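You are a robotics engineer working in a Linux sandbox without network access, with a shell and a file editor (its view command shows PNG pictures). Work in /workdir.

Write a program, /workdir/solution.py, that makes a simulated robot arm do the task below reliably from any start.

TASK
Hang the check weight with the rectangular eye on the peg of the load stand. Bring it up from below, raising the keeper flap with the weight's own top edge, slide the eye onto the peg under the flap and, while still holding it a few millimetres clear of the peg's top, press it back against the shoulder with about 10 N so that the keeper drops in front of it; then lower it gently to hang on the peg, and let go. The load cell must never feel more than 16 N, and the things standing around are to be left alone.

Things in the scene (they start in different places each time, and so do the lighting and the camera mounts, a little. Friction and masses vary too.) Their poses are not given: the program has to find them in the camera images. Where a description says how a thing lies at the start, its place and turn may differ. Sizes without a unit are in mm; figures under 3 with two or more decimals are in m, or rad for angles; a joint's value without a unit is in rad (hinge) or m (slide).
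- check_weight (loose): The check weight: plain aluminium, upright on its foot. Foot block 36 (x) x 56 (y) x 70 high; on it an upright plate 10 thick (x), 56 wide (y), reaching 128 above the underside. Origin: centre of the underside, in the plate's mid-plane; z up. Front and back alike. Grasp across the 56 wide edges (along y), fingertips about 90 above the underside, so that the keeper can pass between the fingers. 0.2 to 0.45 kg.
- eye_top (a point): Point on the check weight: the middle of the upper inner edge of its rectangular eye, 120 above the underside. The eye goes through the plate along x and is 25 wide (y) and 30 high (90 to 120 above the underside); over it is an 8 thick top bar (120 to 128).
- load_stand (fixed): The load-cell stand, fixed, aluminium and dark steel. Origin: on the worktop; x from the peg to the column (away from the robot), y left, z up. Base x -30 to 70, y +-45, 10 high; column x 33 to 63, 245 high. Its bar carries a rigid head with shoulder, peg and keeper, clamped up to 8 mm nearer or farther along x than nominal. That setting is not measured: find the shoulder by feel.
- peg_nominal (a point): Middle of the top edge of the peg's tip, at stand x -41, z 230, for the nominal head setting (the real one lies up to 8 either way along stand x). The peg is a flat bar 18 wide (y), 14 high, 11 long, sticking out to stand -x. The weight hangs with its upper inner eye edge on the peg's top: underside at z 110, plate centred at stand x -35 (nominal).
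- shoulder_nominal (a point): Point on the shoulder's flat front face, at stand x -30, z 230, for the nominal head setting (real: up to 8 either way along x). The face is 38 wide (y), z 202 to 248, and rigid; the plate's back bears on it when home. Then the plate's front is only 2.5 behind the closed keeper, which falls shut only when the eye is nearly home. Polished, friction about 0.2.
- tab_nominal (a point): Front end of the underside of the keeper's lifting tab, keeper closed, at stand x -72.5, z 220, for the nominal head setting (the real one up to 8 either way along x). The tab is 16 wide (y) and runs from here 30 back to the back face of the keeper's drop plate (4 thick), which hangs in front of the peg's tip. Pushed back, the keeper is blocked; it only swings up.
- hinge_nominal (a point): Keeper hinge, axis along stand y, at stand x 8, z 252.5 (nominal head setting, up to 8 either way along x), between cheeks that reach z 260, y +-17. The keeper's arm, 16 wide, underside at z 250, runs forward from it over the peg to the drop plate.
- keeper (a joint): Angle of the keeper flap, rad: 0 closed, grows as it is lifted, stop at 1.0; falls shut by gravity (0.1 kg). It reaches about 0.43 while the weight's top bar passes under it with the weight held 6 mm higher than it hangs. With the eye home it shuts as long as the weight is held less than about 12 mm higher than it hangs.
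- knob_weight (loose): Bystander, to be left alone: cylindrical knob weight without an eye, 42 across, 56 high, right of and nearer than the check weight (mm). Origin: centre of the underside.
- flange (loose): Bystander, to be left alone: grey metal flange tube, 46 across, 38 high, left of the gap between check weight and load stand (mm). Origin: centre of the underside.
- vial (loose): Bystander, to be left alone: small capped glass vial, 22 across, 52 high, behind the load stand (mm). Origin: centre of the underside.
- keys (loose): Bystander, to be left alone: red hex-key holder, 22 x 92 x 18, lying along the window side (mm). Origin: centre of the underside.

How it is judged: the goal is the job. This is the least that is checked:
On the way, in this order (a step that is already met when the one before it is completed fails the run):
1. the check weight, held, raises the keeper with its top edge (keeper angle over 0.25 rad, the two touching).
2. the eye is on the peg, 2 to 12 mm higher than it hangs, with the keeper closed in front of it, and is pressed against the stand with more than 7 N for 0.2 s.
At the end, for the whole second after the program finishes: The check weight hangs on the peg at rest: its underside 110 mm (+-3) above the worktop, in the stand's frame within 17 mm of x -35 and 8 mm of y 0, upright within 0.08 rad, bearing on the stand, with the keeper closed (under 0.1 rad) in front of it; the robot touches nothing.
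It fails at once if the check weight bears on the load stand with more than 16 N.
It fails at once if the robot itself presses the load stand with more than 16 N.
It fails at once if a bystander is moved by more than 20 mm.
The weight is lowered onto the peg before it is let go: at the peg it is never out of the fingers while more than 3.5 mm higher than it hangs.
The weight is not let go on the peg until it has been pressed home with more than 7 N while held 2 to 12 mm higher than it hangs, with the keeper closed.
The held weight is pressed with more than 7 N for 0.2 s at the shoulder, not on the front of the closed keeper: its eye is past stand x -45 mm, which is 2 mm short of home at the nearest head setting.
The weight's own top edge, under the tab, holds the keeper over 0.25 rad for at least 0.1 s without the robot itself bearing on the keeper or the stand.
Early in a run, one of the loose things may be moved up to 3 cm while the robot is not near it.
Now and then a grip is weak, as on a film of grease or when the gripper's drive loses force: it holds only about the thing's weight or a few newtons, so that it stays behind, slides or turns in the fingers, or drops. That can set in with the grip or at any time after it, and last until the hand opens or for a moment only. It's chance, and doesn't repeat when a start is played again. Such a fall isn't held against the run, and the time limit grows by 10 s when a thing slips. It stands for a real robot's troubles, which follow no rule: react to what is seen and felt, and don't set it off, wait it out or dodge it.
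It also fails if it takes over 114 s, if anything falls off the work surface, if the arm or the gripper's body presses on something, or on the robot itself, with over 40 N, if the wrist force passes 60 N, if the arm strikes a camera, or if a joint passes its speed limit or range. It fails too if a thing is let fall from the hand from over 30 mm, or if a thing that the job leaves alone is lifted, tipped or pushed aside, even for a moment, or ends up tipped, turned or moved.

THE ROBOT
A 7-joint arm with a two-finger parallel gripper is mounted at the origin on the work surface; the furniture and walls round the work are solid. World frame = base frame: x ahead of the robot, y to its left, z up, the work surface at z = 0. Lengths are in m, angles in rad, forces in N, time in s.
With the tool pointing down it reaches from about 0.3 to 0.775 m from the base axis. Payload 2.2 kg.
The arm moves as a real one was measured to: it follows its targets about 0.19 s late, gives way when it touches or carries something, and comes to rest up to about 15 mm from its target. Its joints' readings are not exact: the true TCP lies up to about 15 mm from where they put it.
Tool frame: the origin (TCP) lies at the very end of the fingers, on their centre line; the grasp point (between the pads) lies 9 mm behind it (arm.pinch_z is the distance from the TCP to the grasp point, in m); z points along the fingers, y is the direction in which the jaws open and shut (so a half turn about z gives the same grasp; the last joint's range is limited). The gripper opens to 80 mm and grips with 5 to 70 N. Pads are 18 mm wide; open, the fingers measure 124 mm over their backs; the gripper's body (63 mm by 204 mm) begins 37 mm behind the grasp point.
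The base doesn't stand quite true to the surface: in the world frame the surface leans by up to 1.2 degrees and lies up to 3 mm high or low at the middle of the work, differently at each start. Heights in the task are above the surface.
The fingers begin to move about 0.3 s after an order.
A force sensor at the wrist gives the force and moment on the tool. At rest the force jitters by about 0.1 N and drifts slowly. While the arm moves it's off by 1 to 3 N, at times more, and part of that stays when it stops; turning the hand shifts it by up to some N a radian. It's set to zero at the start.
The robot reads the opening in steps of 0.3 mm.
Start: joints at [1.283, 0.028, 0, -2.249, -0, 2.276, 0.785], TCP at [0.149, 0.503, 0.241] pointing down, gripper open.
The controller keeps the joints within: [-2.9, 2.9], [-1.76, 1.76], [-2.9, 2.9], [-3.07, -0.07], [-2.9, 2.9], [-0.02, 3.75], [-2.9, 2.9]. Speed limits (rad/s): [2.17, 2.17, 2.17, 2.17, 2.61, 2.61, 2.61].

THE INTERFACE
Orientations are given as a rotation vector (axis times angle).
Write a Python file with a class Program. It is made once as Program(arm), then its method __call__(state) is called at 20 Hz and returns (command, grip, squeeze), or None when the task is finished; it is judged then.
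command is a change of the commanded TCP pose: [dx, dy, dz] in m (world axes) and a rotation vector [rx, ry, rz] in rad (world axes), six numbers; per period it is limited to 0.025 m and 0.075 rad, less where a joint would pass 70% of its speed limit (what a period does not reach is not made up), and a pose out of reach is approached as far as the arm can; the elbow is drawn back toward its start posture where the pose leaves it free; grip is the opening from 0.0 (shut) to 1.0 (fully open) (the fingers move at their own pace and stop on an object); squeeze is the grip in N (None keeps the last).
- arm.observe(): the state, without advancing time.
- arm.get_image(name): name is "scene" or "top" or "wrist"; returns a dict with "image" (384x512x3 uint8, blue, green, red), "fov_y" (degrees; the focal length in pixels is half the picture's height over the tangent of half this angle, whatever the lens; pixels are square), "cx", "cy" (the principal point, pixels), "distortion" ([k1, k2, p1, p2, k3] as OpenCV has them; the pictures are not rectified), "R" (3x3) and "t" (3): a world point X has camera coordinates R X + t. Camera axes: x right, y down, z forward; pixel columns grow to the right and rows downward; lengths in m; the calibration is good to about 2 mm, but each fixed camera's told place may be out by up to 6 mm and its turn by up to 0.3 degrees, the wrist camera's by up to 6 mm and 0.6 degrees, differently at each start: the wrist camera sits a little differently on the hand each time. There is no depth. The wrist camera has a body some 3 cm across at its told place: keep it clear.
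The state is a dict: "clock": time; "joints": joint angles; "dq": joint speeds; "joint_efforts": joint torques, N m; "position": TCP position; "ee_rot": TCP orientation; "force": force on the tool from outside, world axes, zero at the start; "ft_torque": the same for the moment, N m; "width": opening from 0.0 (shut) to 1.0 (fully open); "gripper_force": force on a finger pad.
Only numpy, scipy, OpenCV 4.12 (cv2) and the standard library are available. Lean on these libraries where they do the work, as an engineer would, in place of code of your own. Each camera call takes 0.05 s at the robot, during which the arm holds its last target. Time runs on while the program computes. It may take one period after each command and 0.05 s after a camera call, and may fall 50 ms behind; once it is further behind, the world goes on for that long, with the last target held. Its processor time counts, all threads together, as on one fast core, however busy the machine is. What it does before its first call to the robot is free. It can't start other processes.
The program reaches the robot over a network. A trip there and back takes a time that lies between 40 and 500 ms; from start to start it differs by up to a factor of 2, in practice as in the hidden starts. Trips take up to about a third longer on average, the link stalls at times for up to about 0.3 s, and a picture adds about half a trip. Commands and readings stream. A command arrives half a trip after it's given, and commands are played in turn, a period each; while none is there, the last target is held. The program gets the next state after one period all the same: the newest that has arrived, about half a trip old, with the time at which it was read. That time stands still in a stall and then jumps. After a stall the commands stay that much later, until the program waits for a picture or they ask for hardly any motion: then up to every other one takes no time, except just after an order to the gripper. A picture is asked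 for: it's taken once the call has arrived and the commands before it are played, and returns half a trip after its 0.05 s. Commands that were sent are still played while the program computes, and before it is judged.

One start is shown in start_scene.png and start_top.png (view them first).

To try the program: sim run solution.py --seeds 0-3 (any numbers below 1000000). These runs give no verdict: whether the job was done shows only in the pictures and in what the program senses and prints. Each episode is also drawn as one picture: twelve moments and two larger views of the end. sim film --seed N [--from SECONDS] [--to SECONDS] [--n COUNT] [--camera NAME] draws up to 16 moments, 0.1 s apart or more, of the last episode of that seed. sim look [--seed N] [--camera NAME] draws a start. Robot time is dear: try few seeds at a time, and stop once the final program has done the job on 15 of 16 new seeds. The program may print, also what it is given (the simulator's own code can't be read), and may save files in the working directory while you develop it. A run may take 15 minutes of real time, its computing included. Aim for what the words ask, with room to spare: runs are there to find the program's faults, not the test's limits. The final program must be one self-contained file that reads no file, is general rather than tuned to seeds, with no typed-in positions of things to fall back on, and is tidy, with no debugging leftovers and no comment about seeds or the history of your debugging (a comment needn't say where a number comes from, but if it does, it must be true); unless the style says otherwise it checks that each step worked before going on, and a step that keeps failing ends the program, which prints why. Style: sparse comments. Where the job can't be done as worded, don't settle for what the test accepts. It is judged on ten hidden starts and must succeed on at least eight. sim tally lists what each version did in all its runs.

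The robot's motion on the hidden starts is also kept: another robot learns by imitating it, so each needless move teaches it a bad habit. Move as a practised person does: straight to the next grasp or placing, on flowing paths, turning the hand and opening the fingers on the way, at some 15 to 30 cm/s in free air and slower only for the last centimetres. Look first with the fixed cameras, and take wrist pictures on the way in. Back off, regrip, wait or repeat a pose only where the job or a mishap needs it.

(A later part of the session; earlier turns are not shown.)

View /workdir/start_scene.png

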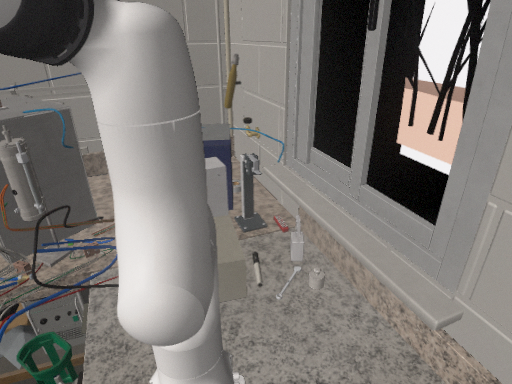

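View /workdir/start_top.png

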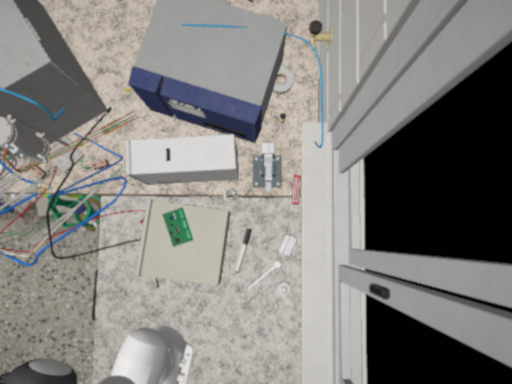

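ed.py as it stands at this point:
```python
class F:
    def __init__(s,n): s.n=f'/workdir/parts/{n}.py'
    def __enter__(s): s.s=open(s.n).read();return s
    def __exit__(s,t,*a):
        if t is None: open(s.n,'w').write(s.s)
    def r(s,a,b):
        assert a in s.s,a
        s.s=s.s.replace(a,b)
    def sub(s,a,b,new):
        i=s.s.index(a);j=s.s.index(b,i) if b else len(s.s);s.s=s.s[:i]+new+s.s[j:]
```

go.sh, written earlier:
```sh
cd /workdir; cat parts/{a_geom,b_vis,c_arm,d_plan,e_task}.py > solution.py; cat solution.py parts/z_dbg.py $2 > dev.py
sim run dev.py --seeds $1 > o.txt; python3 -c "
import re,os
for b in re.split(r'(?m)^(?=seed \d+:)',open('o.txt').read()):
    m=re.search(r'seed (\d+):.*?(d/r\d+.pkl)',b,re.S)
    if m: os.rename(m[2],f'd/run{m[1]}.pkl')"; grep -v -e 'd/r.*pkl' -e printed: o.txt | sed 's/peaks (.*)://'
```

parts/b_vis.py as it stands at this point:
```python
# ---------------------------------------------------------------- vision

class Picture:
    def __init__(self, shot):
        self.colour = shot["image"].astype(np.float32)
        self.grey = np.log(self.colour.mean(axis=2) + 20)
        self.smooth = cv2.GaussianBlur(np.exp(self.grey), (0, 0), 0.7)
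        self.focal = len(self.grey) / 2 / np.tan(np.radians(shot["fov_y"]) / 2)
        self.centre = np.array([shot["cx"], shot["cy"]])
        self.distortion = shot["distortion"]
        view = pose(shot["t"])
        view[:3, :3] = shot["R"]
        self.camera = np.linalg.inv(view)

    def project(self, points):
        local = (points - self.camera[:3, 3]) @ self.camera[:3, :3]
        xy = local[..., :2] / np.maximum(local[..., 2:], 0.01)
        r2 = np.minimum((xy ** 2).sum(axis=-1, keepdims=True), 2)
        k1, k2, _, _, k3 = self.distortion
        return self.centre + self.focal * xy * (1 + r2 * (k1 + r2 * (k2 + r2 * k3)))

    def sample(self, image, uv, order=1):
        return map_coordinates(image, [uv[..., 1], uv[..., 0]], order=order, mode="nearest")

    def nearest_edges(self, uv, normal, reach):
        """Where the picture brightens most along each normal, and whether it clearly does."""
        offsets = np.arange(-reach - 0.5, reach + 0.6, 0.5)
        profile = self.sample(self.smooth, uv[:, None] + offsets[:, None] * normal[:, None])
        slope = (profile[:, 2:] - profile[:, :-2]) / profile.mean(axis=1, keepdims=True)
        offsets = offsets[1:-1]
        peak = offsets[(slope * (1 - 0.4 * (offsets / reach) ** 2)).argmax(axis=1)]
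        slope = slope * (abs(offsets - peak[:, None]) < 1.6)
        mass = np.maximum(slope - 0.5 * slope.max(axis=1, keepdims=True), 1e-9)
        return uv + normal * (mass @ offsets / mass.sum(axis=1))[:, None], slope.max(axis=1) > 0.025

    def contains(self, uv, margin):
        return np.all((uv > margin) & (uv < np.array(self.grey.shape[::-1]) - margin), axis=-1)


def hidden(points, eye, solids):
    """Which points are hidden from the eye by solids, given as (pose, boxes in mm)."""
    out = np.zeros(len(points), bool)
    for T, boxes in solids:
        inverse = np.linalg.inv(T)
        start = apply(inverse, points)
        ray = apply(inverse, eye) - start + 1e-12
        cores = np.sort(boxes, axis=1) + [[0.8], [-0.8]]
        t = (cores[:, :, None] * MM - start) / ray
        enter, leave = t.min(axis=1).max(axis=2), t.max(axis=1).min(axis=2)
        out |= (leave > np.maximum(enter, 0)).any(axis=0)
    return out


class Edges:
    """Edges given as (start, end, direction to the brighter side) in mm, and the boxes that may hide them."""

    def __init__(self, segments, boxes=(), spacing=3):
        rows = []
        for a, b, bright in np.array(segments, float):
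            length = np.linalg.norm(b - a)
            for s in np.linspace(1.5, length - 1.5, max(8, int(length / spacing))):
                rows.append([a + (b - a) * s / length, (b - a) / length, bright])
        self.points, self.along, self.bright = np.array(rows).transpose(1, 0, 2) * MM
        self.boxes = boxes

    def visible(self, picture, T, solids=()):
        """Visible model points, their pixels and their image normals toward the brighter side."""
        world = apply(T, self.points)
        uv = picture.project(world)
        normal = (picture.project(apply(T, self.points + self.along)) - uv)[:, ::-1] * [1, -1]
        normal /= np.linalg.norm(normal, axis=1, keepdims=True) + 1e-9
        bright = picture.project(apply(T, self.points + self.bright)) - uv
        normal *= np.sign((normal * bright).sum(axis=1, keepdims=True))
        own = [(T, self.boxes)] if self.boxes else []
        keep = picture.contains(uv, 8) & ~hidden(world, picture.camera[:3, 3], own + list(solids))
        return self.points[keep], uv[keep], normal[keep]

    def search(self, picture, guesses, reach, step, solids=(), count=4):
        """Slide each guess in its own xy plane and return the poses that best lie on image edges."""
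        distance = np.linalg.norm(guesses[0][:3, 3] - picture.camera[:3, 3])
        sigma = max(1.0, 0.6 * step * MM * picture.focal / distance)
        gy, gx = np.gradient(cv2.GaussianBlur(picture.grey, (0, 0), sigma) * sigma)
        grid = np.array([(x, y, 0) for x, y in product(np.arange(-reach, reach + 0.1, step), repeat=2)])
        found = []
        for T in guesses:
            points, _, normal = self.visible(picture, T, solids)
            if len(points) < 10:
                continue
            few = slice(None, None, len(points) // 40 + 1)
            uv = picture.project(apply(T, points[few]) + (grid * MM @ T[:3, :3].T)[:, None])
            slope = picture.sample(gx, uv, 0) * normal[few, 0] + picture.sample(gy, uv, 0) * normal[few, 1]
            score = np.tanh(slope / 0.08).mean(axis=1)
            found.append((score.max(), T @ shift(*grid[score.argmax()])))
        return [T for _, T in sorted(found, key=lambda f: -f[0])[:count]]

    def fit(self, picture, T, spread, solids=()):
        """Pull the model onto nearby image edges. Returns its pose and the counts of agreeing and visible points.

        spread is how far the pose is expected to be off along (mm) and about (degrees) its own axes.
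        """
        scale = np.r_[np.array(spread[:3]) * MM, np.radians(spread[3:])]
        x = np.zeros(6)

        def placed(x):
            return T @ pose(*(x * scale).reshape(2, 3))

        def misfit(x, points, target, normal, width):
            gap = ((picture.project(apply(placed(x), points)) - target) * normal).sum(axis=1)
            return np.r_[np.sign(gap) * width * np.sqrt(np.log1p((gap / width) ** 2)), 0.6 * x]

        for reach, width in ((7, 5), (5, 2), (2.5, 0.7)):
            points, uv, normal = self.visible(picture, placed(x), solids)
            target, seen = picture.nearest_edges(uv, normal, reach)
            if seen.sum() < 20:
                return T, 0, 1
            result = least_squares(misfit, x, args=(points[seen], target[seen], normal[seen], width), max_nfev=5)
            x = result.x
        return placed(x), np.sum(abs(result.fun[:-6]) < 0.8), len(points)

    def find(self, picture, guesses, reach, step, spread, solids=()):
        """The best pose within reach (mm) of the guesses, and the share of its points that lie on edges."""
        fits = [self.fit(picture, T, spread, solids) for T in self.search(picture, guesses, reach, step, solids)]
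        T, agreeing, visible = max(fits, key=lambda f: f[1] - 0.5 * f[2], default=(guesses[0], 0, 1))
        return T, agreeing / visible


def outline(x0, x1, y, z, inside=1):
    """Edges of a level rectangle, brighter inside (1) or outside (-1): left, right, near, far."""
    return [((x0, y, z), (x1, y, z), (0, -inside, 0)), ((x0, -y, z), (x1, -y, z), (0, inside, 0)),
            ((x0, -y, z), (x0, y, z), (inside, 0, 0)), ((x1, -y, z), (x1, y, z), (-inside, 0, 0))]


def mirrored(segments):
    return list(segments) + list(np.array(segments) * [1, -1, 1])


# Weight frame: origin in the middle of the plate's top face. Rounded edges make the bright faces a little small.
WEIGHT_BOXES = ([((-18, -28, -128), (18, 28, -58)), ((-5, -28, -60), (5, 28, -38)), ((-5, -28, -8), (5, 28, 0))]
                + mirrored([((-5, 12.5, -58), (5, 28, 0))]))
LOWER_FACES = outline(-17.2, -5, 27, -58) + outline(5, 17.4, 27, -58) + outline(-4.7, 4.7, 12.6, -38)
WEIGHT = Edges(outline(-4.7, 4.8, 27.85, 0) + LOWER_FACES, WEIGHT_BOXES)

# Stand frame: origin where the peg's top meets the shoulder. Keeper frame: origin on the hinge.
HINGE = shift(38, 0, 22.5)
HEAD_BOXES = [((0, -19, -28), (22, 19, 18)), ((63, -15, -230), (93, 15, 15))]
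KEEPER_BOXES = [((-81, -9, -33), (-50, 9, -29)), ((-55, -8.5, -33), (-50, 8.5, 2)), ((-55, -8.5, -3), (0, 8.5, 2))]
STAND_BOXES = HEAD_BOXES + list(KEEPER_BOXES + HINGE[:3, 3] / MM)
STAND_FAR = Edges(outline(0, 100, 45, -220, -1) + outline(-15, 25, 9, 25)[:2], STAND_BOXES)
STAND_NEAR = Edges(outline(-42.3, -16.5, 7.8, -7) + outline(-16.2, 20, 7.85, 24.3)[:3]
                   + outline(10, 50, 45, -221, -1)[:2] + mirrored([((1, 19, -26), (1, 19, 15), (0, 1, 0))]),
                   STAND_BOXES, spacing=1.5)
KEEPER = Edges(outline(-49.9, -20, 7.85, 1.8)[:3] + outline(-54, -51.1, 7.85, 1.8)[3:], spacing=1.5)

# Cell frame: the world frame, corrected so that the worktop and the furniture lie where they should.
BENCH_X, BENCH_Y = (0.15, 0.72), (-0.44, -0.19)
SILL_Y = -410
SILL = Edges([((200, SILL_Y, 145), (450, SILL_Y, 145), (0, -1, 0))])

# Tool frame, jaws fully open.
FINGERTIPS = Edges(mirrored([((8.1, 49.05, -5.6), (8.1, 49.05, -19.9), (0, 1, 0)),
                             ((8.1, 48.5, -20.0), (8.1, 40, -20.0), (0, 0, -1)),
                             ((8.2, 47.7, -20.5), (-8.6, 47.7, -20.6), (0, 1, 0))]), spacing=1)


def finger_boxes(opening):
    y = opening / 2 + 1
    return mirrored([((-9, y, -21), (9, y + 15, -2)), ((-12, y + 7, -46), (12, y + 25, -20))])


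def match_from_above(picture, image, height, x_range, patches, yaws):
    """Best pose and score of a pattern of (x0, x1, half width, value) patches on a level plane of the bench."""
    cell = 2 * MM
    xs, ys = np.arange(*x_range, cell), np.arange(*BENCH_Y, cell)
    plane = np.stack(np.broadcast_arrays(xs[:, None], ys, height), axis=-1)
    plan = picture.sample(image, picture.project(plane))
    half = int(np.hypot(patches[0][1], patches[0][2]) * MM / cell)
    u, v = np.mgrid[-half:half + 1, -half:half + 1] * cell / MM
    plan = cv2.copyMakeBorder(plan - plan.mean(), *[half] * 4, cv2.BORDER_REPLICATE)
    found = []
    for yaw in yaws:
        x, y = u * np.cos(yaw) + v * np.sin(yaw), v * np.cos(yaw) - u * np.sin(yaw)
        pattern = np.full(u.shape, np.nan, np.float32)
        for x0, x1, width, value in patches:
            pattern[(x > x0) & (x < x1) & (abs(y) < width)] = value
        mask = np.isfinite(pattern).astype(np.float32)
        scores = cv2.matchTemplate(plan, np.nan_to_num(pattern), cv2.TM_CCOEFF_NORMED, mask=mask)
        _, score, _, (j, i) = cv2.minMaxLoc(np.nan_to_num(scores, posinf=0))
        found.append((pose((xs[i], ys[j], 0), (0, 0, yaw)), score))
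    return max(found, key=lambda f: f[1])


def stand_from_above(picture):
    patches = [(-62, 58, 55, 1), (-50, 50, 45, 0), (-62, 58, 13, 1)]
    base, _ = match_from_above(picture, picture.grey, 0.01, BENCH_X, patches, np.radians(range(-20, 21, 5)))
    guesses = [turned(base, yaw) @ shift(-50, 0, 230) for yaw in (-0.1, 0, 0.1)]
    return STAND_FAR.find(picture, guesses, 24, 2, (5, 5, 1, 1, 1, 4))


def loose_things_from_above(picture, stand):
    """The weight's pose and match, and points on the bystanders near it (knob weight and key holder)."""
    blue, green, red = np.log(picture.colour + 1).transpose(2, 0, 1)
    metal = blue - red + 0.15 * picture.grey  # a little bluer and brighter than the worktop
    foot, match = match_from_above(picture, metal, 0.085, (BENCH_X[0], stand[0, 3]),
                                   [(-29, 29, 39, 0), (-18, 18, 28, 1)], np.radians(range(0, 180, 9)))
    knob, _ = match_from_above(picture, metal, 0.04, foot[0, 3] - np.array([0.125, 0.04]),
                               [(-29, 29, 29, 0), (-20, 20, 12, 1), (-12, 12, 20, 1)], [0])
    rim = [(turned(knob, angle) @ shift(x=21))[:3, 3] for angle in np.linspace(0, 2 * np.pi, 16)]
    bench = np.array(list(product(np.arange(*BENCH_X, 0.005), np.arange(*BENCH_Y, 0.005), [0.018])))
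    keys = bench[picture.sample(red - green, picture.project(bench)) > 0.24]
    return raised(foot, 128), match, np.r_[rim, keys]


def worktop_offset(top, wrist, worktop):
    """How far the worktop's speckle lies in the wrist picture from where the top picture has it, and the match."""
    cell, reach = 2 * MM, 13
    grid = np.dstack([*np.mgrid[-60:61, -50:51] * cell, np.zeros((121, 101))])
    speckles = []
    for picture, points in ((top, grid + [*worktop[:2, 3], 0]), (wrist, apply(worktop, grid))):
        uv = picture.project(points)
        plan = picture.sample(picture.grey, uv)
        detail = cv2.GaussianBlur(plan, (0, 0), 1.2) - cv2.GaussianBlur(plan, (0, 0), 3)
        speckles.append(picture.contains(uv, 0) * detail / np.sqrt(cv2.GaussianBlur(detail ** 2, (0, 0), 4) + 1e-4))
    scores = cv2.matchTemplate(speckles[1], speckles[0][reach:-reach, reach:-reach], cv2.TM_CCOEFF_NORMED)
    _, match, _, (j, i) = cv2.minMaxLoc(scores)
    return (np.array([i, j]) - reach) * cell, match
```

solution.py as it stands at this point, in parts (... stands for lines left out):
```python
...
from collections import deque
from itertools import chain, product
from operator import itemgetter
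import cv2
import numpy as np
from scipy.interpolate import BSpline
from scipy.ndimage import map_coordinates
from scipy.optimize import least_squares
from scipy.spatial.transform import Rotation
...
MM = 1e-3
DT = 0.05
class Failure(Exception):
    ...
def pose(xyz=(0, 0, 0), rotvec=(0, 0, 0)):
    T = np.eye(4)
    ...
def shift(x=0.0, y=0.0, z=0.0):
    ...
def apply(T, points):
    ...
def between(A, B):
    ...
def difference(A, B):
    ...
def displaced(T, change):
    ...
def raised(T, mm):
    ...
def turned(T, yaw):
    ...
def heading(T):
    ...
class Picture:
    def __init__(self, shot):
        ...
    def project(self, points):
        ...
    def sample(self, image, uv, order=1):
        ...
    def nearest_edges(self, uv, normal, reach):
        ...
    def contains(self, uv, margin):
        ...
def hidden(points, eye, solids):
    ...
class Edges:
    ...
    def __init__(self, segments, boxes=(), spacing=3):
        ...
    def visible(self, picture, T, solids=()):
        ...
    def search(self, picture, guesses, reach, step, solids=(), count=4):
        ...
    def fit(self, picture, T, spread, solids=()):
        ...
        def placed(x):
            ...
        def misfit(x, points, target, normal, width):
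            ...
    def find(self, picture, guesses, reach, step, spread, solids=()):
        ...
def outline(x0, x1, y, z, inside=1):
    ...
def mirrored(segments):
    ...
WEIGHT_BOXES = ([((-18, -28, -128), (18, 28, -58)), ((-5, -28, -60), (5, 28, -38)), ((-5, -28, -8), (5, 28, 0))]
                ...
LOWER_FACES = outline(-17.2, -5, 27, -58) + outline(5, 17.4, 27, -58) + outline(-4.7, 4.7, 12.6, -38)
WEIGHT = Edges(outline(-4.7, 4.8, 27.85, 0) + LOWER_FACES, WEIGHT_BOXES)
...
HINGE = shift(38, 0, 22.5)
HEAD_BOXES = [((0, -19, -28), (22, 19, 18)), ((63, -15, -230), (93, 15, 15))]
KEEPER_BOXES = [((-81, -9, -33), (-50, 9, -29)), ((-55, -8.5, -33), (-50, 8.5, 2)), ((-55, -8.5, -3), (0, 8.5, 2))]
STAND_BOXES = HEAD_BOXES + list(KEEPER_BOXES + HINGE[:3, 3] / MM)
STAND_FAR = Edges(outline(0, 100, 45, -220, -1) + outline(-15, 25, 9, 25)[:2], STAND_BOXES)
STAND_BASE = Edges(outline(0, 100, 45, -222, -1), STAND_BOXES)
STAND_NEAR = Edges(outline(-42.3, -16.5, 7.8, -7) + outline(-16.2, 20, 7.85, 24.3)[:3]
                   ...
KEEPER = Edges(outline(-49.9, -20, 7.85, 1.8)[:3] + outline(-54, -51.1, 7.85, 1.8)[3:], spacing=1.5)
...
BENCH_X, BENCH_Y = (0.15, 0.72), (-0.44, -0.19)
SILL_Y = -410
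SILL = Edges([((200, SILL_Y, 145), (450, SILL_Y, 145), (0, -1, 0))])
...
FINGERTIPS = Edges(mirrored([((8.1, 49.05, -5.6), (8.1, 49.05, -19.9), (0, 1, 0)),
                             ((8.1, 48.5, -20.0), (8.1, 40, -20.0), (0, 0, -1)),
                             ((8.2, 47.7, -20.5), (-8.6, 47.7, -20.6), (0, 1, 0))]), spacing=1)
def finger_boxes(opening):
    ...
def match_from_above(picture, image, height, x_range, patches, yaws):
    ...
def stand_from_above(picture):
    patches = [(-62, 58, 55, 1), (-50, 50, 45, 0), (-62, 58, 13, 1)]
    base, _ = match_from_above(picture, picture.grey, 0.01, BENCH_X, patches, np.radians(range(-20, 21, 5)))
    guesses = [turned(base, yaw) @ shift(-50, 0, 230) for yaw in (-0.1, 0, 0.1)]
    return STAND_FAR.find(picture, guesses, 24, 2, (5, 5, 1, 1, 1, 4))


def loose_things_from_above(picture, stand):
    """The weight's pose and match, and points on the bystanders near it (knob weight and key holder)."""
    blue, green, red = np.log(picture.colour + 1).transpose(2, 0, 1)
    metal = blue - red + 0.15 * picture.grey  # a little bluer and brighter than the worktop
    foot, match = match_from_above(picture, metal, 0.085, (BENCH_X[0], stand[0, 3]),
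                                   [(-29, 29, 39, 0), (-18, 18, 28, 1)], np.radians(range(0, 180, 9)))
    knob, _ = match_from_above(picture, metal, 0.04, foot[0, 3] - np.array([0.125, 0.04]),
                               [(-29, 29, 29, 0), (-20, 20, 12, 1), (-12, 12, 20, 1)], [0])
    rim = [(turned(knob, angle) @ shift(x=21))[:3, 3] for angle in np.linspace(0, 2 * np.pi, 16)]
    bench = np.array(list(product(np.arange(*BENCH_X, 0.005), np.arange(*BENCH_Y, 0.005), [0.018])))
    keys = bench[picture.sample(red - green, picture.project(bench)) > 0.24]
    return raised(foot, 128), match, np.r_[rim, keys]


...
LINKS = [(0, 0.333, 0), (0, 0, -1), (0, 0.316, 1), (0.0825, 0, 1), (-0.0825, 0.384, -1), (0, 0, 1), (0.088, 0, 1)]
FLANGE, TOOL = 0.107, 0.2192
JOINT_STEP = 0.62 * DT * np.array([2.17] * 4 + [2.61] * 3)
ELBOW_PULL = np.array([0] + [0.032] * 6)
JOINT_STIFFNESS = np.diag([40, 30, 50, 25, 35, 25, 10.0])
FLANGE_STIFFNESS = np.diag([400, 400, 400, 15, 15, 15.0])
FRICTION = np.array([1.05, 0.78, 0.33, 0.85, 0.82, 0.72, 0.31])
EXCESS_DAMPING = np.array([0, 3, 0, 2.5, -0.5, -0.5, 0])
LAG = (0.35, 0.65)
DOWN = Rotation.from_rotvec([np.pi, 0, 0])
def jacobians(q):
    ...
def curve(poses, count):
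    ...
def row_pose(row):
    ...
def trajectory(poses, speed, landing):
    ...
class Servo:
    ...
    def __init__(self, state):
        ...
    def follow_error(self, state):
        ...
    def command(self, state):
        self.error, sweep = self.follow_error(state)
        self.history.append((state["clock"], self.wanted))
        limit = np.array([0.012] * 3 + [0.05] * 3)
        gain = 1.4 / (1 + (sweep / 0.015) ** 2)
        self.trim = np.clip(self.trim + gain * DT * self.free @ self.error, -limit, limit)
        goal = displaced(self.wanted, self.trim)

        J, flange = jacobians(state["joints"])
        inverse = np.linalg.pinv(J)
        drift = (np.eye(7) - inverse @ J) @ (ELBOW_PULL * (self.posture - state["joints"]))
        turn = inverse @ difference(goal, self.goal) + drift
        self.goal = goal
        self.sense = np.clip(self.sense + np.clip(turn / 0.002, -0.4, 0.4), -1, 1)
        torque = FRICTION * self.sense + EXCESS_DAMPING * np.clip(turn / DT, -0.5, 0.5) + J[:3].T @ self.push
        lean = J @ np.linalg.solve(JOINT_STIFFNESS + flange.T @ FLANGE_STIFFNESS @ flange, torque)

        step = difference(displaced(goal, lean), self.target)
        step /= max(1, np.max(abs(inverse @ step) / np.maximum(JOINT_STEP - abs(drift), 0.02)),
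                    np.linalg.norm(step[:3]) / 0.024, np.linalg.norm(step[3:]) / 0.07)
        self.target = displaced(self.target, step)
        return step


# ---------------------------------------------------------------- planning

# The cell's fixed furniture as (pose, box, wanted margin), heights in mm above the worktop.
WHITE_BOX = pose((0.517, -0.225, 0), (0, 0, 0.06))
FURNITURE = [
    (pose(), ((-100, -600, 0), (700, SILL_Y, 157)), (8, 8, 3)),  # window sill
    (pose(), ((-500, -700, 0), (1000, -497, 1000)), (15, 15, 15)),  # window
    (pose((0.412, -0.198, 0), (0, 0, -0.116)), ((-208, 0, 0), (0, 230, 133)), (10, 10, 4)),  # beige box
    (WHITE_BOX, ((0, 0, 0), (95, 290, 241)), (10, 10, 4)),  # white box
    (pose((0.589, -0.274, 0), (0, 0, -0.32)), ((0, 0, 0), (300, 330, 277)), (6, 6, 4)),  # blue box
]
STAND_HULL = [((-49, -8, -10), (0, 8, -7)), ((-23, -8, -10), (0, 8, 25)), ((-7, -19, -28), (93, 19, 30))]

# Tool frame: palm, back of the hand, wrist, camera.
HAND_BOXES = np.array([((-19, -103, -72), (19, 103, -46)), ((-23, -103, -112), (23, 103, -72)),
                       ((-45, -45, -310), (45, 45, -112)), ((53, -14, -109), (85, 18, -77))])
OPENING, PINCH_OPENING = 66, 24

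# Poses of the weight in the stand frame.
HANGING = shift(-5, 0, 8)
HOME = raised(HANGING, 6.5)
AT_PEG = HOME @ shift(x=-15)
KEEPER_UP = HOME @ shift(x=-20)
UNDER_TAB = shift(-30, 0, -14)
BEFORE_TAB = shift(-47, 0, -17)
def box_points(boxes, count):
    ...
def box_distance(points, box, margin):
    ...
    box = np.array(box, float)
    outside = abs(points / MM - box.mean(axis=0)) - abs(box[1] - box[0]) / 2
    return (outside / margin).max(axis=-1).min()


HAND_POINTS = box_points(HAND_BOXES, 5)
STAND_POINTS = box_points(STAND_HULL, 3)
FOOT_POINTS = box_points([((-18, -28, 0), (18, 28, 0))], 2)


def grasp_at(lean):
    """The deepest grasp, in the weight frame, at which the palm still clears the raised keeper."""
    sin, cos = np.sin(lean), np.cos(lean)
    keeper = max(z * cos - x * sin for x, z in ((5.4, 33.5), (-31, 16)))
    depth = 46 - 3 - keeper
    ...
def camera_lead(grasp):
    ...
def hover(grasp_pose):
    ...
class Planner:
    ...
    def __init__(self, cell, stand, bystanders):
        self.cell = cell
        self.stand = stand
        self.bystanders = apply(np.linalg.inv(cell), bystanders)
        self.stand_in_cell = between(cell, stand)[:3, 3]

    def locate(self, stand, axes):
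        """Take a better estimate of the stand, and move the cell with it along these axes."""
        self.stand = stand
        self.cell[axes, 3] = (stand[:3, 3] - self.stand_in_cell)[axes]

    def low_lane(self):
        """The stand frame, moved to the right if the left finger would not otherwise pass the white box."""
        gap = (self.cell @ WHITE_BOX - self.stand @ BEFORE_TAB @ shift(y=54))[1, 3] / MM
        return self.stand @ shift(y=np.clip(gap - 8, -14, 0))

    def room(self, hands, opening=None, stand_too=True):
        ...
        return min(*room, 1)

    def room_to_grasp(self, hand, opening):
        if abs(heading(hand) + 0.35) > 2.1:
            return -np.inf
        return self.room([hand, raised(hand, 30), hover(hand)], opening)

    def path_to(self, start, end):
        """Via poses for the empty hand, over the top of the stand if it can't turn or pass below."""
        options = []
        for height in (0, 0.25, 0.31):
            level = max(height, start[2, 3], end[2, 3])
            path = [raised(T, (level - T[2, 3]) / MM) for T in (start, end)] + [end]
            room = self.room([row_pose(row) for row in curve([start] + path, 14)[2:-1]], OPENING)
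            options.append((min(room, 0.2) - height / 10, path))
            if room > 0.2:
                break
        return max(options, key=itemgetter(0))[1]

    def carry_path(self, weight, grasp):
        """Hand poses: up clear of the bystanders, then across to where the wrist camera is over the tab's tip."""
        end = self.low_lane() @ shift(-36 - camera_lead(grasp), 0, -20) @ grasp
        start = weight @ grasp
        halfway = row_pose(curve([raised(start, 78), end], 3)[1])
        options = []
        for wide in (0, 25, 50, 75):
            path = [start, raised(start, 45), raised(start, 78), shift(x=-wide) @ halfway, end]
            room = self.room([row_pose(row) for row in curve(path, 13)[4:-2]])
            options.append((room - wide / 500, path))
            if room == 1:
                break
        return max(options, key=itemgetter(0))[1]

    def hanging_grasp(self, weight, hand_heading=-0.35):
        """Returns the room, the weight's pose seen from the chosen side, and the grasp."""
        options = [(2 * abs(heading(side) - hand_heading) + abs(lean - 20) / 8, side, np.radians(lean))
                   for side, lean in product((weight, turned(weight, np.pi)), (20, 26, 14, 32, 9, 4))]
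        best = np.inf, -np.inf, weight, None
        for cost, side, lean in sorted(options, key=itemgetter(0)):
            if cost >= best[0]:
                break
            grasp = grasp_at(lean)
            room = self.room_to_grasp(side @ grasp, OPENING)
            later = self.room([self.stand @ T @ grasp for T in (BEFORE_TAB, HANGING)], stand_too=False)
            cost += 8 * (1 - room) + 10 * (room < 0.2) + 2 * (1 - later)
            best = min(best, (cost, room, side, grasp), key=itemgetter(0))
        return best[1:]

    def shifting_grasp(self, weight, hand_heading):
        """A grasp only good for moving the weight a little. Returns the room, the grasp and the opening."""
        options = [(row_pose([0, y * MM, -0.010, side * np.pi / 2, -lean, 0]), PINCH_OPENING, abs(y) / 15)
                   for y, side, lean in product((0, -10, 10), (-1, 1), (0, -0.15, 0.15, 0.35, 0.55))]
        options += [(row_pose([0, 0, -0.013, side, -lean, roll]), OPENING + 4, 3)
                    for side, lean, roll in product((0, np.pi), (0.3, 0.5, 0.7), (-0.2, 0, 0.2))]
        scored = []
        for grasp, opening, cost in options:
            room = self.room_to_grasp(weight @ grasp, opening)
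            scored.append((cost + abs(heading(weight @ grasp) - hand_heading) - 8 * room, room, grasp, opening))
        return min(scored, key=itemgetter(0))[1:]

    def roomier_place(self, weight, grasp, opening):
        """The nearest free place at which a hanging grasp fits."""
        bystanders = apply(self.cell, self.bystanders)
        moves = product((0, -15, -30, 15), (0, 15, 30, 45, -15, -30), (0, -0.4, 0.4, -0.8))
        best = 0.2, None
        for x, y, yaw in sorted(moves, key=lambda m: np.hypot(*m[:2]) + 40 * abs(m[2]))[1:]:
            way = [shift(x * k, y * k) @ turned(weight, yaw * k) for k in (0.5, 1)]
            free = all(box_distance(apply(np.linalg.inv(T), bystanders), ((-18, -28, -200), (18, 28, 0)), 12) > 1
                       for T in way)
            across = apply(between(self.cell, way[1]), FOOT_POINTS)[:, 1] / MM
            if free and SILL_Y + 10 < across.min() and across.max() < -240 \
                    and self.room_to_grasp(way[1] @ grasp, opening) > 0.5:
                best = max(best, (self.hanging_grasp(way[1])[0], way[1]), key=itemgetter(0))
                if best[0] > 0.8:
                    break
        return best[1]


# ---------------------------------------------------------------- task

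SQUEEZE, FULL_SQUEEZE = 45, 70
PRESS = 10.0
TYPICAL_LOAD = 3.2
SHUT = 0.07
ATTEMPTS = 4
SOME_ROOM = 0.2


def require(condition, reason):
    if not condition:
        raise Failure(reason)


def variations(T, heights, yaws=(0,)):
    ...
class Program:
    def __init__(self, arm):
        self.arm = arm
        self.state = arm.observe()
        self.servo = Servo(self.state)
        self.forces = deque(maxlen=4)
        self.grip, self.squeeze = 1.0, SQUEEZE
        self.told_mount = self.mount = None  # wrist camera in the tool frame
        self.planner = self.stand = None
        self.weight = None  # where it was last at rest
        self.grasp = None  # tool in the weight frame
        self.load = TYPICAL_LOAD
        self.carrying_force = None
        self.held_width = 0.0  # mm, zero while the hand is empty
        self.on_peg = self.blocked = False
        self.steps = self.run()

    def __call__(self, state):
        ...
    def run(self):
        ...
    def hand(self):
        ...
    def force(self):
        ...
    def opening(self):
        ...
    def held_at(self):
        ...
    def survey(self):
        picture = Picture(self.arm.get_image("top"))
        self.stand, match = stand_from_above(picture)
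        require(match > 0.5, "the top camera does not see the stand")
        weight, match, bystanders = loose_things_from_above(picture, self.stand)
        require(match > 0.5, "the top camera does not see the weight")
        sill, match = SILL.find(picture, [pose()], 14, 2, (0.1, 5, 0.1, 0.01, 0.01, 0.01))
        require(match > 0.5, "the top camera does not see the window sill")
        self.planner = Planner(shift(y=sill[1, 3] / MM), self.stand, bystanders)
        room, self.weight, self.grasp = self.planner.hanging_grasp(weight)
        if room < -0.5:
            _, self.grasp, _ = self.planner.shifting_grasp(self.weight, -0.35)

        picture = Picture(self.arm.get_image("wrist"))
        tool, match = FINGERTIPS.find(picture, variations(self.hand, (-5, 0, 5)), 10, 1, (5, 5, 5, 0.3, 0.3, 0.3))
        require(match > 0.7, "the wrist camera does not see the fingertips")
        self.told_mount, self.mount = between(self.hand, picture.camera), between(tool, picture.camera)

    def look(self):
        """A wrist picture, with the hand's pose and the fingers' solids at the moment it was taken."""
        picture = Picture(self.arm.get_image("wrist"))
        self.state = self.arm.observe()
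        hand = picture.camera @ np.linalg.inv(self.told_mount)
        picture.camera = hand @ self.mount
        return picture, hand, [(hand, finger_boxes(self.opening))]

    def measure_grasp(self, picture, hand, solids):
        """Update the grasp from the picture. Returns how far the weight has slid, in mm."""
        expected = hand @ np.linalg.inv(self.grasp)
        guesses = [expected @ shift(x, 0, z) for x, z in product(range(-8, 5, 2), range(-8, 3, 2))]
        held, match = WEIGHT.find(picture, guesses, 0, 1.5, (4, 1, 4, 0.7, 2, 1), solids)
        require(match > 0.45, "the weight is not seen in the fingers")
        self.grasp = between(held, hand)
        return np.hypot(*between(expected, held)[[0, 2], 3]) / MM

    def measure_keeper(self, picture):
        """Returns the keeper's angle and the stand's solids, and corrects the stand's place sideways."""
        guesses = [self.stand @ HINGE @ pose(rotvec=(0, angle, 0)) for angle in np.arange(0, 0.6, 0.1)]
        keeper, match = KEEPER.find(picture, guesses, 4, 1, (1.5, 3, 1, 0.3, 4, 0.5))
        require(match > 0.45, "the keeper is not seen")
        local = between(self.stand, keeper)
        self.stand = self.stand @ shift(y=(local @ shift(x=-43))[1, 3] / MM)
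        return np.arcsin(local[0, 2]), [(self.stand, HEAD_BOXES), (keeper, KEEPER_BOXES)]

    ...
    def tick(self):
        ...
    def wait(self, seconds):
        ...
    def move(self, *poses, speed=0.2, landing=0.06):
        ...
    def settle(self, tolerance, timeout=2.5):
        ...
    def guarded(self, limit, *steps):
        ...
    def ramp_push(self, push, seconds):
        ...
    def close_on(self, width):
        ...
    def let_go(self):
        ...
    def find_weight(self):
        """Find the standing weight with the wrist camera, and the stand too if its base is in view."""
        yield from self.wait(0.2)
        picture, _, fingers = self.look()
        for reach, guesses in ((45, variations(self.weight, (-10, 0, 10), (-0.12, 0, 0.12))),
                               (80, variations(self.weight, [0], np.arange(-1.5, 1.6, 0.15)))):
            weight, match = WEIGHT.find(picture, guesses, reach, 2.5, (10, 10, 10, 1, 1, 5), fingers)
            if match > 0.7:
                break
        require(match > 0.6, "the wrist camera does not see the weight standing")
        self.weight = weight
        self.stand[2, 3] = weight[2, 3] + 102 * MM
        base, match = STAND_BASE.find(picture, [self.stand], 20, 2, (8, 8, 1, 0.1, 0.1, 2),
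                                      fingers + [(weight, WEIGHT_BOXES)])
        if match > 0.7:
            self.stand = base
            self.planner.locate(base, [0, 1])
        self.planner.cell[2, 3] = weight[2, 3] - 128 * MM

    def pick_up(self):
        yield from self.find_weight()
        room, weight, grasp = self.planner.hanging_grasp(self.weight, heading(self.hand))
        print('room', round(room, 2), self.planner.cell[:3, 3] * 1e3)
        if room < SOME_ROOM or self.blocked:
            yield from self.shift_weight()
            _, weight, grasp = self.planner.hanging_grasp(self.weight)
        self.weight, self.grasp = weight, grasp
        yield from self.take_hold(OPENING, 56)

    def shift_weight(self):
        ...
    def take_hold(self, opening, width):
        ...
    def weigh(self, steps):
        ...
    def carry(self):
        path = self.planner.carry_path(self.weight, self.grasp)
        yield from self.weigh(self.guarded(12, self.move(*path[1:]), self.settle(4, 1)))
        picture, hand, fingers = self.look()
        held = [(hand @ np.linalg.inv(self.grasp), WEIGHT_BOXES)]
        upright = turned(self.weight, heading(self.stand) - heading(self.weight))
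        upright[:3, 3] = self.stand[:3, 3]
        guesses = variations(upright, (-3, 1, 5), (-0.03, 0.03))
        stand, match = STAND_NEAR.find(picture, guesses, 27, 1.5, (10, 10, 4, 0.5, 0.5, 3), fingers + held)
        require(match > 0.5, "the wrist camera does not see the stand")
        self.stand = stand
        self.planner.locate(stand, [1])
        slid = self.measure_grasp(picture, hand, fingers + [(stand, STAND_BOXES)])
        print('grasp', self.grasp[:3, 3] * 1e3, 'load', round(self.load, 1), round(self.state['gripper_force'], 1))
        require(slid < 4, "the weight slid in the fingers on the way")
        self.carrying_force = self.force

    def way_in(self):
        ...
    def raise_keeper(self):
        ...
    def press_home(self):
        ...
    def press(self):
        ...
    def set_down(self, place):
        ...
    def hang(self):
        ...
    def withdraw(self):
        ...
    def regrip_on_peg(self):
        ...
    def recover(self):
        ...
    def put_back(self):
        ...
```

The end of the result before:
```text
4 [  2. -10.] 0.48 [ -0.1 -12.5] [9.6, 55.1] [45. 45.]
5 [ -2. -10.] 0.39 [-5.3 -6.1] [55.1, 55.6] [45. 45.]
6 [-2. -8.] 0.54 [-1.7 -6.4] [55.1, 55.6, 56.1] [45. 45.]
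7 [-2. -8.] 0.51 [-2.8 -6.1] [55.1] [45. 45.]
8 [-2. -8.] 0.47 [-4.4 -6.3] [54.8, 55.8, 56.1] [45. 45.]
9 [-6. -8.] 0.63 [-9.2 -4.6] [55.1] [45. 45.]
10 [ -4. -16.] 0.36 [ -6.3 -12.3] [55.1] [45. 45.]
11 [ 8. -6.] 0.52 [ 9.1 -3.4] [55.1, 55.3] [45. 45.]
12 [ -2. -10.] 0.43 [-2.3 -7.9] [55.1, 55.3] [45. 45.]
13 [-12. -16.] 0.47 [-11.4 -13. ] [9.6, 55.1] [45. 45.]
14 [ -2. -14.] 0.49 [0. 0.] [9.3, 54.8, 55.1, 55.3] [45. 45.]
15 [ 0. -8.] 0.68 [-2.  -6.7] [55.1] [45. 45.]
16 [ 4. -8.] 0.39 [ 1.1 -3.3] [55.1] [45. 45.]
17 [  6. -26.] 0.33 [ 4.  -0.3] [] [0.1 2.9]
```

```bash
cd /workdir; python3 - <<'E'
from ed import F
with F('b_vis') as f:
    f.r('''        speckles.append(picture.contains(uv, 0) * detail''','''        usable = picture.contains(uv, 0) & (points[..., 1] > (SILL_Y + 5) * MM)
        speckles.append(usable * detail''')
    f.r("-50:51] * cell, np.zeros((121, 101))","-40:71] * cell, np.zeros((121, 111))")
with F('d_plan') as f:
    f.sub("        self.cell = cell","    def low_lane",'''        self.surveyed = self.cell, self.stand, self.bystanders = cell, stand, bystanders

    def correct(self, T):
        """Take the survey from the top camera's frame into the arm's own."""
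        cell, stand, bystanders = self.surveyed
        self.cell, self.stand, self.bystanders = T @ cell, T @ stand, apply(T, bystanders)

''')
    f.r("        bystanders = apply(self.cell, self.bystanders)\n","")
    f.r("box_distance(apply(np.linalg.inv(T), bystanders), ((-18, -28, -200), (18, 28, 0)), 12) > 1\n                       for T in way)","box_distance(apply(np.linalg.inv(T), self.bystanders), FOOTPRINT, 12) > 1 for T in way)")
    f.r("FOOT_POINTS = box_points([((-18, -28, 0), (18, 28, 0))], 2)\n","")
    f.r("FOOT_POINTS","box_points([FOOTPRINT], 2)")
    f.r("\n# Tool frame: palm","FOOTPRINT = ((-18, -28, -140), (18, 28, 0))\n\n# Tool frame: palm")
    f.r("66, 24","66, 22")
    f.r("def path_to(self, start, end):","def path_to(self, start, end, opening):")
    f.r("        options = []\n        for height","        enough = min(self.room([start, end], opening) - 0.4, SOME_ROOM)\n        options = []\n        for height")
    f.r("[2:-1]], OPENING)","[2:-1]], opening)");f.r("min(room, 0.2) - height","min(room, enough) - height");f.r("if room > 0.2:","if room > enough:")
    f.r("10 * (room < 0.2)","10 * (room < SOME_ROOM)");f.r("best = 0.2, None","best = SOME_ROOM, None")
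    f.r("OPENING, PINCH_OPENING =","SOME_ROOM = 0.2\nOPENING, PINCH_OPENING =")
    f.r("(0, -10, 10), (-1, 1)","(0, -10, 10, -19, 19), (-1, 1)");f.r("(0.3, 0.5, 0.7)","(0.3, 0.5, 0.7, 0.85)")
    f.r("            scored.append((cost + abs(heading(weight @ grasp) - hand_heading) - 8 * room, room, grasp, opening))","            cost += abs(heading(weight @ grasp) - hand_heading) - 6 * room - 10 * min(room, 0.4)\n            scored.append((cost, room, grasp, opening))")
with F('e_task') as f:
    f.r("\nSOME_ROOM = 0.2","")
    f.r("self.planner = self.stand = None","self.top_picture = self.planner = None")
    f.r("    @property\n    def force","    @property\n    def stand(self):\n        return self.planner.stand\n\n    @property\n    def force")
    f.r('picture = Picture(self.arm.get_image("top"))','self.top_picture = picture = Picture(self.arm.get_image("top"))')
    f.r("self.stand, match = stand_from","stand, match = stand_from");f.r("loose_things_from_above(picture, self.stand)","loose_things_from_above(picture, stand)")
    f.r("MM), self.stand, bystanders)","MM), pose(stand[:3, 3], (0, 0, heading(stand))), bystanders)")
    f.r("and the stand too if its base is in view","and line the survey up with what it sees")
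    f.sub("        self.stand[2, 3] = weight","    def pick_up",'''        worktop = turned(weight, -heading(weight)) @ shift(z=-128)
        offset, match = worktop_offset(self.top_picture, picture, worktop)
        print('offset', offset * 1e3, round(match, 2))
        if match < 0.25 or abs(offset).max() > 23 * MM:
            offset = 0
        self.planner.correct(worktop @ shift(*(offset - worktop[:2, 3]) / MM))

''')
    f.sub("        upright = turned","        stand, match = STAND_NEAR","        guesses = variations(self.stand, (-3, 1, 5), (-0.03, 0.03))\n")
    f.r("        self.stand = stand\n        self.planner.locate(stand, [1])\n","        print('stand', between(self.stand, stand)[:3,3]*1e3)\n        self.planner.cell = shift(y=(stand - self.stand)[1, 3] / MM) @ self.planner.cell\n        self.planner.stand = stand\n")
    f.r("self.stand = self.stand @ shift","self.planner.stand = self.stand @ shift")
    f.r('''        self.grasp = between(held, hand)
        return np.hypot(*between(expected, held)[[0, 2], 3]) / MM
''','''        slid = np.hypot(*between(expected, held)[[0, 2], 3]) / MM
        if slid > ignore:
            self.grasp = between(held, hand)
        return slid
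''')
    f.r("def measure_grasp(self, picture, hand, solids):","def measure_grasp(self, picture, hand, solids, ignore=1.5):")
    f.r("[(stand, STAND_BOXES)])","[(stand, STAND_BOXES)], ignore=0)")
E
cat > parts/inj.py <<'E'

_Q=Program
class Program(_Q):
    def __init__(s,arm): s.ph=None;s.n=0;s.done=False;s.t=None;super().__init__(arm)
    def carry(s): s.ph='carry';s.n=0;yield from super().carry()
    def raise_keeper(s): s.ph='up';s.n=0;yield from super().raise_keeper()
    def press(s): s.ph='press';s.n=0;yield from super().press()
    def __call__(s,st):
        r=super().__call__(st);s.n+=1
        if r is None or s.done: return r
        c,g,f=r;ph,n,kind=INJ
        if s.t is None and s.ph==ph and s.n>=n: s.t=0;print('INJECT',st['clock'])
        if s.t is not None:
            s.t+=1
            if g>0: s.done=True
            elif kind=='drop':
                g=.74;s.done=s.t>(16 if n==1 else 7)
            else: f=5
        return c,g,f
E
inj(){ (cat parts/inj.py; echo "INJ=$2") > parts/i.py; echo "== $2"; bash go.sh $1 parts/i.py; }
inj 17 "('carry',1,'drop')"; inj 18 "('carry',18,'drop')"; inj 19 "('up',30,'weak')"; inj 20 "('press',10,'drop')"; inj 21 "('up',30,'drop')"
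```

```text
== ('carry',1,'drop')
seed 17: stopped at 7.51 s: the program stopped with an error, or used up its computing time (7.51 s, 0.35 s of it while the program computed)
   {'wrist_N': 1.28, 'joint_speed': 0.22}
    Traceback (most recent call last):
      File "/workdir/dev.py", line 1014, in __call__
        r=super().__call__(st);s.n+=1
      File "/workdir/dev.py", line 1000, in __call__
        try: r=super().__call__(st)
               ~~~~~~~~~~~~~~~~^^^^
      File "/workdir/dev.py", line 601, in __call__
        next(self.steps)
        ~~~~^^^^^^^^^^^^
      File "/workdir/dev.py", line 620, in run
        yield from self.pick_up()
      File "/workdir/dev.py", line 788, in pick_up
        yield from self.shift_weight()
      File "/workdir/dev.py", line 799, in shift_weight
        yield from self.take_hold(opening, 10 if opening == PINCH_OPENING else 56)
      File "/workdir/dev.py", line 809, in take_hold
        path = self.planner.path_to(self.servo.wanted, raised(self.weight, 23) @ self.grasp)
    TypeError: Planner.path_to() missing 1 required positional argument: 'opening'
    offset [  6. -12.] 0.6
    room -1.02 [  6.  -12.2   3.8]
    SHIFT 0.5778574107542553 22 [ 0. 15.  0.  0.  0.  0.]
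seed 17 drawn, picture: /workdir/pics/film_55_17.png
1 run
== ('carry',18,'drop')
seed 18: stopped at 7.47 s: the program stopped with an error, or used up its computing time (7.47 s, 0.46 s of it while the program computed)
   {'wrist_N': 1.67, 'joint_speed': 0.28}
    Traceback (most recent call last):
      File "/workdir/dev.py", line 1014, in __call__
        r=super().__call__(st);s.n+=1
      File "/workdir/dev.py", line 1000, in __call__
        try: r=super().__call__(st)
               ~~~~~~~~~~~~~~~~^^^^
      File "/workdir/dev.py", line 601, in __call__
        next(self.steps)
        ~~~~^^^^^^^^^^^^
      File "/workdir/dev.py", line 620, in run
        yield from self.pick_up()
      File "/workdir/dev.py", line 791, in pick_up
        yield from self.take_hold(OPENING, 56)
      File "/workdir/dev.py", line 809, in take_hold
        path = self.planner.path_to(self.servo.wanted, raised(self.weight, 23) @ self.grasp)
    TypeError: Planner.path_to() missing 1 required positional argument: 'opening'
    offset [ -2. -12.] 0.44
    room 0.99 [ -1.9  -8.  -10.2]
seed 18 drawn, picture: /workdir/pics/film_56_18.png
1 run
== ('up',30,'weak')
seed 19: stopped at 6.07 s: the program stopped with an error, or used up its computing time (6.07 s, 0.27 s of it while the program computed)
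   {'wrist_N': 2.38, 'joint_speed': 0.51}
    Traceback (most recent call last):
      File "/workdir/dev.py", line 1014, in __call__
        r=super().__call__(st);s.n+=1
      File "/workdir/dev.py", line 1000, in __call__
        try: r=super().__call__(st)
               ~~~~~~~~~~~~~~~~^^^^
      File "/workdir/dev.py", line 601, in __call__
        next(self.steps)
        ~~~~^^^^^^^^^^^^
      File "/workdir/dev.py", line 620, in run
        yield from self.pick_up()
      File "/workdir/dev.py", line 791, in pick_up
        yield from self.take_hold(OPENING, 56)
      File "/workdir/dev.py", line 809, in take_hold
        path = self.planner.path_to(self.servo.wanted, raised(self.weight, 23) @ self.grasp)
    TypeError: Planner.path_to() missing 1 required positional argument: 'opening'
    offset [ -8. -18.] 0.59
    room 1 [ -8.  -13.7  -0.3]
seed 19 drawn, picture: /workdir/pics/film_57_19.png
1 run
== ('press',10,'drop')
seed 20: stopped at 7.62 s: the program stopped with an error, or used up its computing time (7.62 s, 0.33 s of it while the program computed)
   {'wrist_N': 1.39, 'joint_speed': 0.22}
    Traceback (most recent call last):
      File "/workdir/dev.py", line 1014, in __call__
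        r=super().__call__(st);s.n+=1
      File "/workdir/dev.py", line 1000, in __call__
        try: r=super().__call__(st)
               ~~~~~~~~~~~~~~~~^^^^
      File "/workdir/dev.py", line 601, in __call__
        next(self.steps)
        ~~~~^^^^^^^^^^^^
      File "/workdir/dev.py", line 620, in run
        yield from self.pick_up()
      File "/workdir/dev.py", line 788, in pick_up
        yield from self.shift_weight()
      File "/workdir/dev.py", line 799, in shift_weight
        yield from self.take_hold(opening, 10 if opening == PINCH_OPENING else 56)
      File "/workdir/dev.py", line 809, in take_hold
        path = self.planner.path_to(self.servo.wanted, raised(self.weight, 23) @ self.grasp)
    TypeError: Planner.path_to() missing 1 required positional argument: 'opening'
    offset [4. 0.] 0.59
    room 0.04 [  4.   -8.6 -10.4]
    SHIFT 1 22 [ 0. 15.  0.  0.  0.  0.]
seed 20 drawn, picture: /workdir/pics/film_58_20.png
1 run
== ('up',30,'drop')
seed 21: stopped at 6.12 s: the program stopped with an error, or used up its computing time (6.12 s, 0.33 s of it while the program computed)
   {'wrist_N': 0.81, 'joint_speed': 0.36}
    Traceback (most recent call last):
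      File "/workdir/dev.py", line 1014, in __call__
        r=super().__call__(st);s.n+=1
      File "/workdir/dev.py", line 1000, in __call__
        try: r=super().__call__(st)
               ~~~~~~~~~~~~~~~~^^^^
      File "/workdir/dev.py", line 601, in __call__
        next(self.steps)
        ~~~~^^^^^^^^^^^^
      File "/workdir/dev.py", line 620, in run
        yield from self.pick_up()
      File "/workdir/dev.py", line 788, in pick_up
        yield from self.shift_weight()
      File "/workdir/dev.py", line 799, in shift_weight
        yield from self.take_hold(opening, 10 if opening == PINCH_OPENING else 56)
      File "/workdir/dev.py", line 809, in take_hold
        path = self.planner.path_to(self.servo.wanted, raised(self.weight, 23) @ self.grasp)
    TypeError: Planner.path_to() missing 1 required positional argument: 'opening'
    offset [ -8. -18.] 0.53
    room -1.24 [ -7.9 -13.   15.8]
    SHIFT 1 22 [ 0. 30.  0.  0.  0.  0.]
seed 21 drawn, picture: /workdir/pics/film_59_21.png
1 run
```

```bash
cd /workdir; sed -i 's/raised(self.weight, 23) @ self.grasp)/raised(self.weight, 23) @ self.grasp, opening)/' parts/e_task.py
cat > inj.sh <<'E'
cd /workdir;(cat parts/inj.py; echo "INJ=$2") > parts/i.py; echo "== $2"; bash go.sh $1 parts/i.py; ! grep -q Traceback o.txt
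E
bash inj.sh 17 "('carry',1,'drop')" && bash inj.sh 18 "('carry',18,'drop')" && bash inj.sh 19 "('up',30,'weak')" && bash inj.sh 20 "('press',10,'drop')" && bash inj.sh 21 "('up',30,'drop')"
```

```text
== ('carry',1,'drop')
seed 17: ran (49.43 s, 0.95 s of it while the program computed)
   {'wrist_N': 9.98, 'joint_speed': 0.59}
    offset [  4. -12.] 0.6
    room -1.04 [  4.  -12.2   3.4]
    SHIFT 0.5640089011172265 22 [ 0. 15.  0.  0.  0.  0.]
    lean 0 [  0. -19. -10.] got [ -0.1 -19.7  -9.1]
    down [-156.1  -55.  -101.3] [-0.2  0.7  2.4]
    lean 9 [  1.4   0.  -10.7] got [  0.2  -0.5 -11.5]
    INJECT 23.5667
    Attempt 1: the weight slipped out of the fingers.
    offset [  4. -14.] 0.49
    room 0.91 [  4.  -14.2  -1.9]
    lean 9 [  1.4   0.  -10.7] got [  1.6  -1.3 -10.9]
    stand [6.3 2.4 0.9]
    grasp [  2.1  -0.1 -11.5] load 3.6 45.0
    up 0.34 [-24.9   0.5  12.3] grasp [  2.1  -0.1 -11.5] [-0.1  0.  -0.5]
      fit 9 WEIGHT [ 561.  -335.2  253.1   -1.7   -1.6   -2.1] 0.75
    press -0.07 [-5.4  0.2 15.9] grasp [  2.1  -0.1 -11.5] [-9.4  0.8  1.6] [ 9.4 -0.4  3.7]
    down [-6.1  0.4  8.2] [-0.2  0.3  2.7]
    end -0.07 [-6.5  0.3  7. ]
    The weight hangs on the peg behind the closed keeper.
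seed 17 drawn, picture: /workdir/pics/film_60_17.png
1 run
== ('carry',18,'drop')
seed 18: ran (21.85 s, 1.97 s of it while the program computed)
   {'wrist_N': 4.89, 'joint_speed': 0.69}
    offset [ -2. -12.] 0.44
    room 0.99 [ -1.9  -8.  -10.1]
    lean 32 [  4.8   0.  -12.4] got [  4.5  -0.7 -12.5]
    INJECT 15.05
    Attempt 1: the weight slipped out of the fingers.
      fit 4 WEIGHT [ 492.1 -322.8  151.6   -0.5    0.9  -56.9] 0.29
      fit 4 WEIGHT [ 450.  -372.8  114.7   -3.2   -2.     1.2] 0.45
    Attempt 2: the wrist camera does not see the weight standing.
      fit 5 WEIGHT [ 478.6 -241.1  116.     1.2   -2.7  -71.3] 0.31
      fit 5 WEIGHT [ 471.1 -357.3  137.9    0.9   -0.7    0. ] 0.46
    Attempt 3: the wrist camera does not see the weight standing.
      fit 6 WEIGHT [ 451.3 -296.9  134.9    1.    -2.1  -61.3] 0.28
      fit 6 WEIGHT [ 471.5 -355.8  134.2   -0.3   -0.5    0.5] 0.47
    Attempt 4: the wrist camera does not see the weight standing.
    Stopped: the weight was not pressed home in 4 attempts.
seed 18 drawn, picture: /workdir/pics/film_61_18.png
1 run
== ('up',30,'weak')
seed 19: ran (26.66 s, 0.7 s of it while the program computed)
   {'wrist_N': 9.45, 'joint_speed': 0.51}
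    offset [ -8. -18.] 0.59
    room 1 [ -8.  -13.7   1.3]
    lean 20 [  3.1   0.  -13.1] got [  3.1   0.3 -12. ]
    stand [2.6 6.7 5.3]
    grasp [  2.6   0.1 -13.4] load 2.6 45.0
    INJECT 14.4833
      fit 5 KEEPER [ 571.8 -287.8  261.6    1.7   20.3  -10. ] 0.66
    up 0.39 [-24.1  -0.1  12.7] grasp [  2.6   0.1 -13.4] [-0.   0.3 -0.7]
    press -0.08 [-4.6  0.9 15.9] grasp [  2.6   0.1 -13.4] [-9.   1.3  1.1] [ 8.8 -1.6  2.9]
    down [-4.9  2.1  6.9] [-0.5  0.1  2. ]
    end -0.08 [-5.2  1.8  7.5]
    The weight hangs on the peg behind the closed keeper.
seed 19 drawn, picture: /workdir/pics/film_62_19.png
1 run
== ('press',10,'drop')
seed 20: ran (51.59 s, 1.02 s of it while the program computed)
   {'wrist_N': 11.26, 'joint_speed': 0.7}
    offset [4. 0.] 0.6
    room 0.04 [ 4.  -8.5 -9.6]
    SHIFT 1 22 [ 0. 15.  0.  0.  0.  0.]
    lean 0 [  0.   0. -10.] got [-1.  -0.5 -9.1]
    down [-141.3   35.3 -100. ] [-0.5  0.3  2.5]
    lean 26 [  3.9   0.  -14.8] got [  3.8  -1.  -14.4]
    stand [ 2.4 -6.   0.3]
    grasp [  4.3   0.  -14.4] load 3.7 45.0
      fit 6 KEEPER [ 597.6 -356.1  260.7   -2.2   20.8    0.8] 0.74
    up 0.38 [-26.5  -0.6  12.1] grasp [  4.3   0.  -14.4] [-0.2  0.2 -0.8]
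    INJECT 32.9583
    Attempt 1: the weight slides in the fingers when it is pressed.
    While putting it down: the weight slipped out of the fingers.
    end -0.02 [-9.3  1.   7.5]
    Attempt 2: something is in the way.
    end -0.02 [-9.5  1.   7.6]
    press -0.02 [-7.4 -0.  11.5] grasp [  3.9   0.  -14.8] [-9.1  0.  -1.7] [10.3  0.3  3.9]
    down [-9.7  0.7  7.9] [-0.4  0.4  2.8]
    end -0.03 [-9.   0.4  7.2]
    The weight hangs on the peg behind the closed keeper.
seed 20 drawn, picture: /workdir/pics/film_63_20.png
1 run
== ('up',30,'drop')
seed 21: ran (37.03 s, 2.41 s of it while the program computed)
   {'wrist_N': 5.17, 'joint_speed': 0.5}
    offset [ -8. -18.] 0.53
    room -1.24 [ -8.  -13.   15.2]
    SHIFT 1 22 [ 0. 30.  0.  0.  0.  0.]
    lean 0 [  0.   0. -10.] got [-0.2  0.3 -9.1]
    down [-144.7  -70.8 -103.9] [-0.2  0.   2.5]
    lean 9 [  1.4   0.  -10.7] got [  0.4   1.  -10.7]
    stand [6.4 0.2 2. ]
    grasp [  0.1  -0.1 -10.9] load 2.8 45.0
    INJECT 28.1333
    Attempt 1: the weight slipped out of the fingers.
      fit 6 WEIGHT [ 565.6 -301.7  245.6   -2.3    3.4   -5.2] 0.38
    end -0.0 [-6.9 -2.3  9.7]
      fit 7 WEIGHT [ 607.9 -291.8  144.    -1.4    1.9   42.7] 0.0
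      fit 7 WEIGHT [ 631.6 -257.4  132.3   -0.8    2.4   78.8] 0.0
    Attempt 2: the wrist camera does not see the weight standing.
      fit 8 WEIGHT [ 429.6 -247.8  137.3   -4.9    1.6   43.9] 0.36
      fit 8 WEIGHT [ 474.4 -363.1  145.4   -2.6    0.4   -2.1] 0.43
    Attempt 3: the wrist camera does not see the weight standing.
      fit 9 WEIGHT [ 434.3 -256.   131.2    5.2    3.9   44.3] 0.39
      fit 9 WEIGHT [ 473.5 -363.   145.1   -2.6    0.1   -2.1] 0.42
    Attempt 4: the wrist camera does not see the weight standing.
    Stopped: the weight was not pressed home in 4 attempts.
seed 21 drawn, picture: /workdir/pics/film_64_21.png
1 run
```

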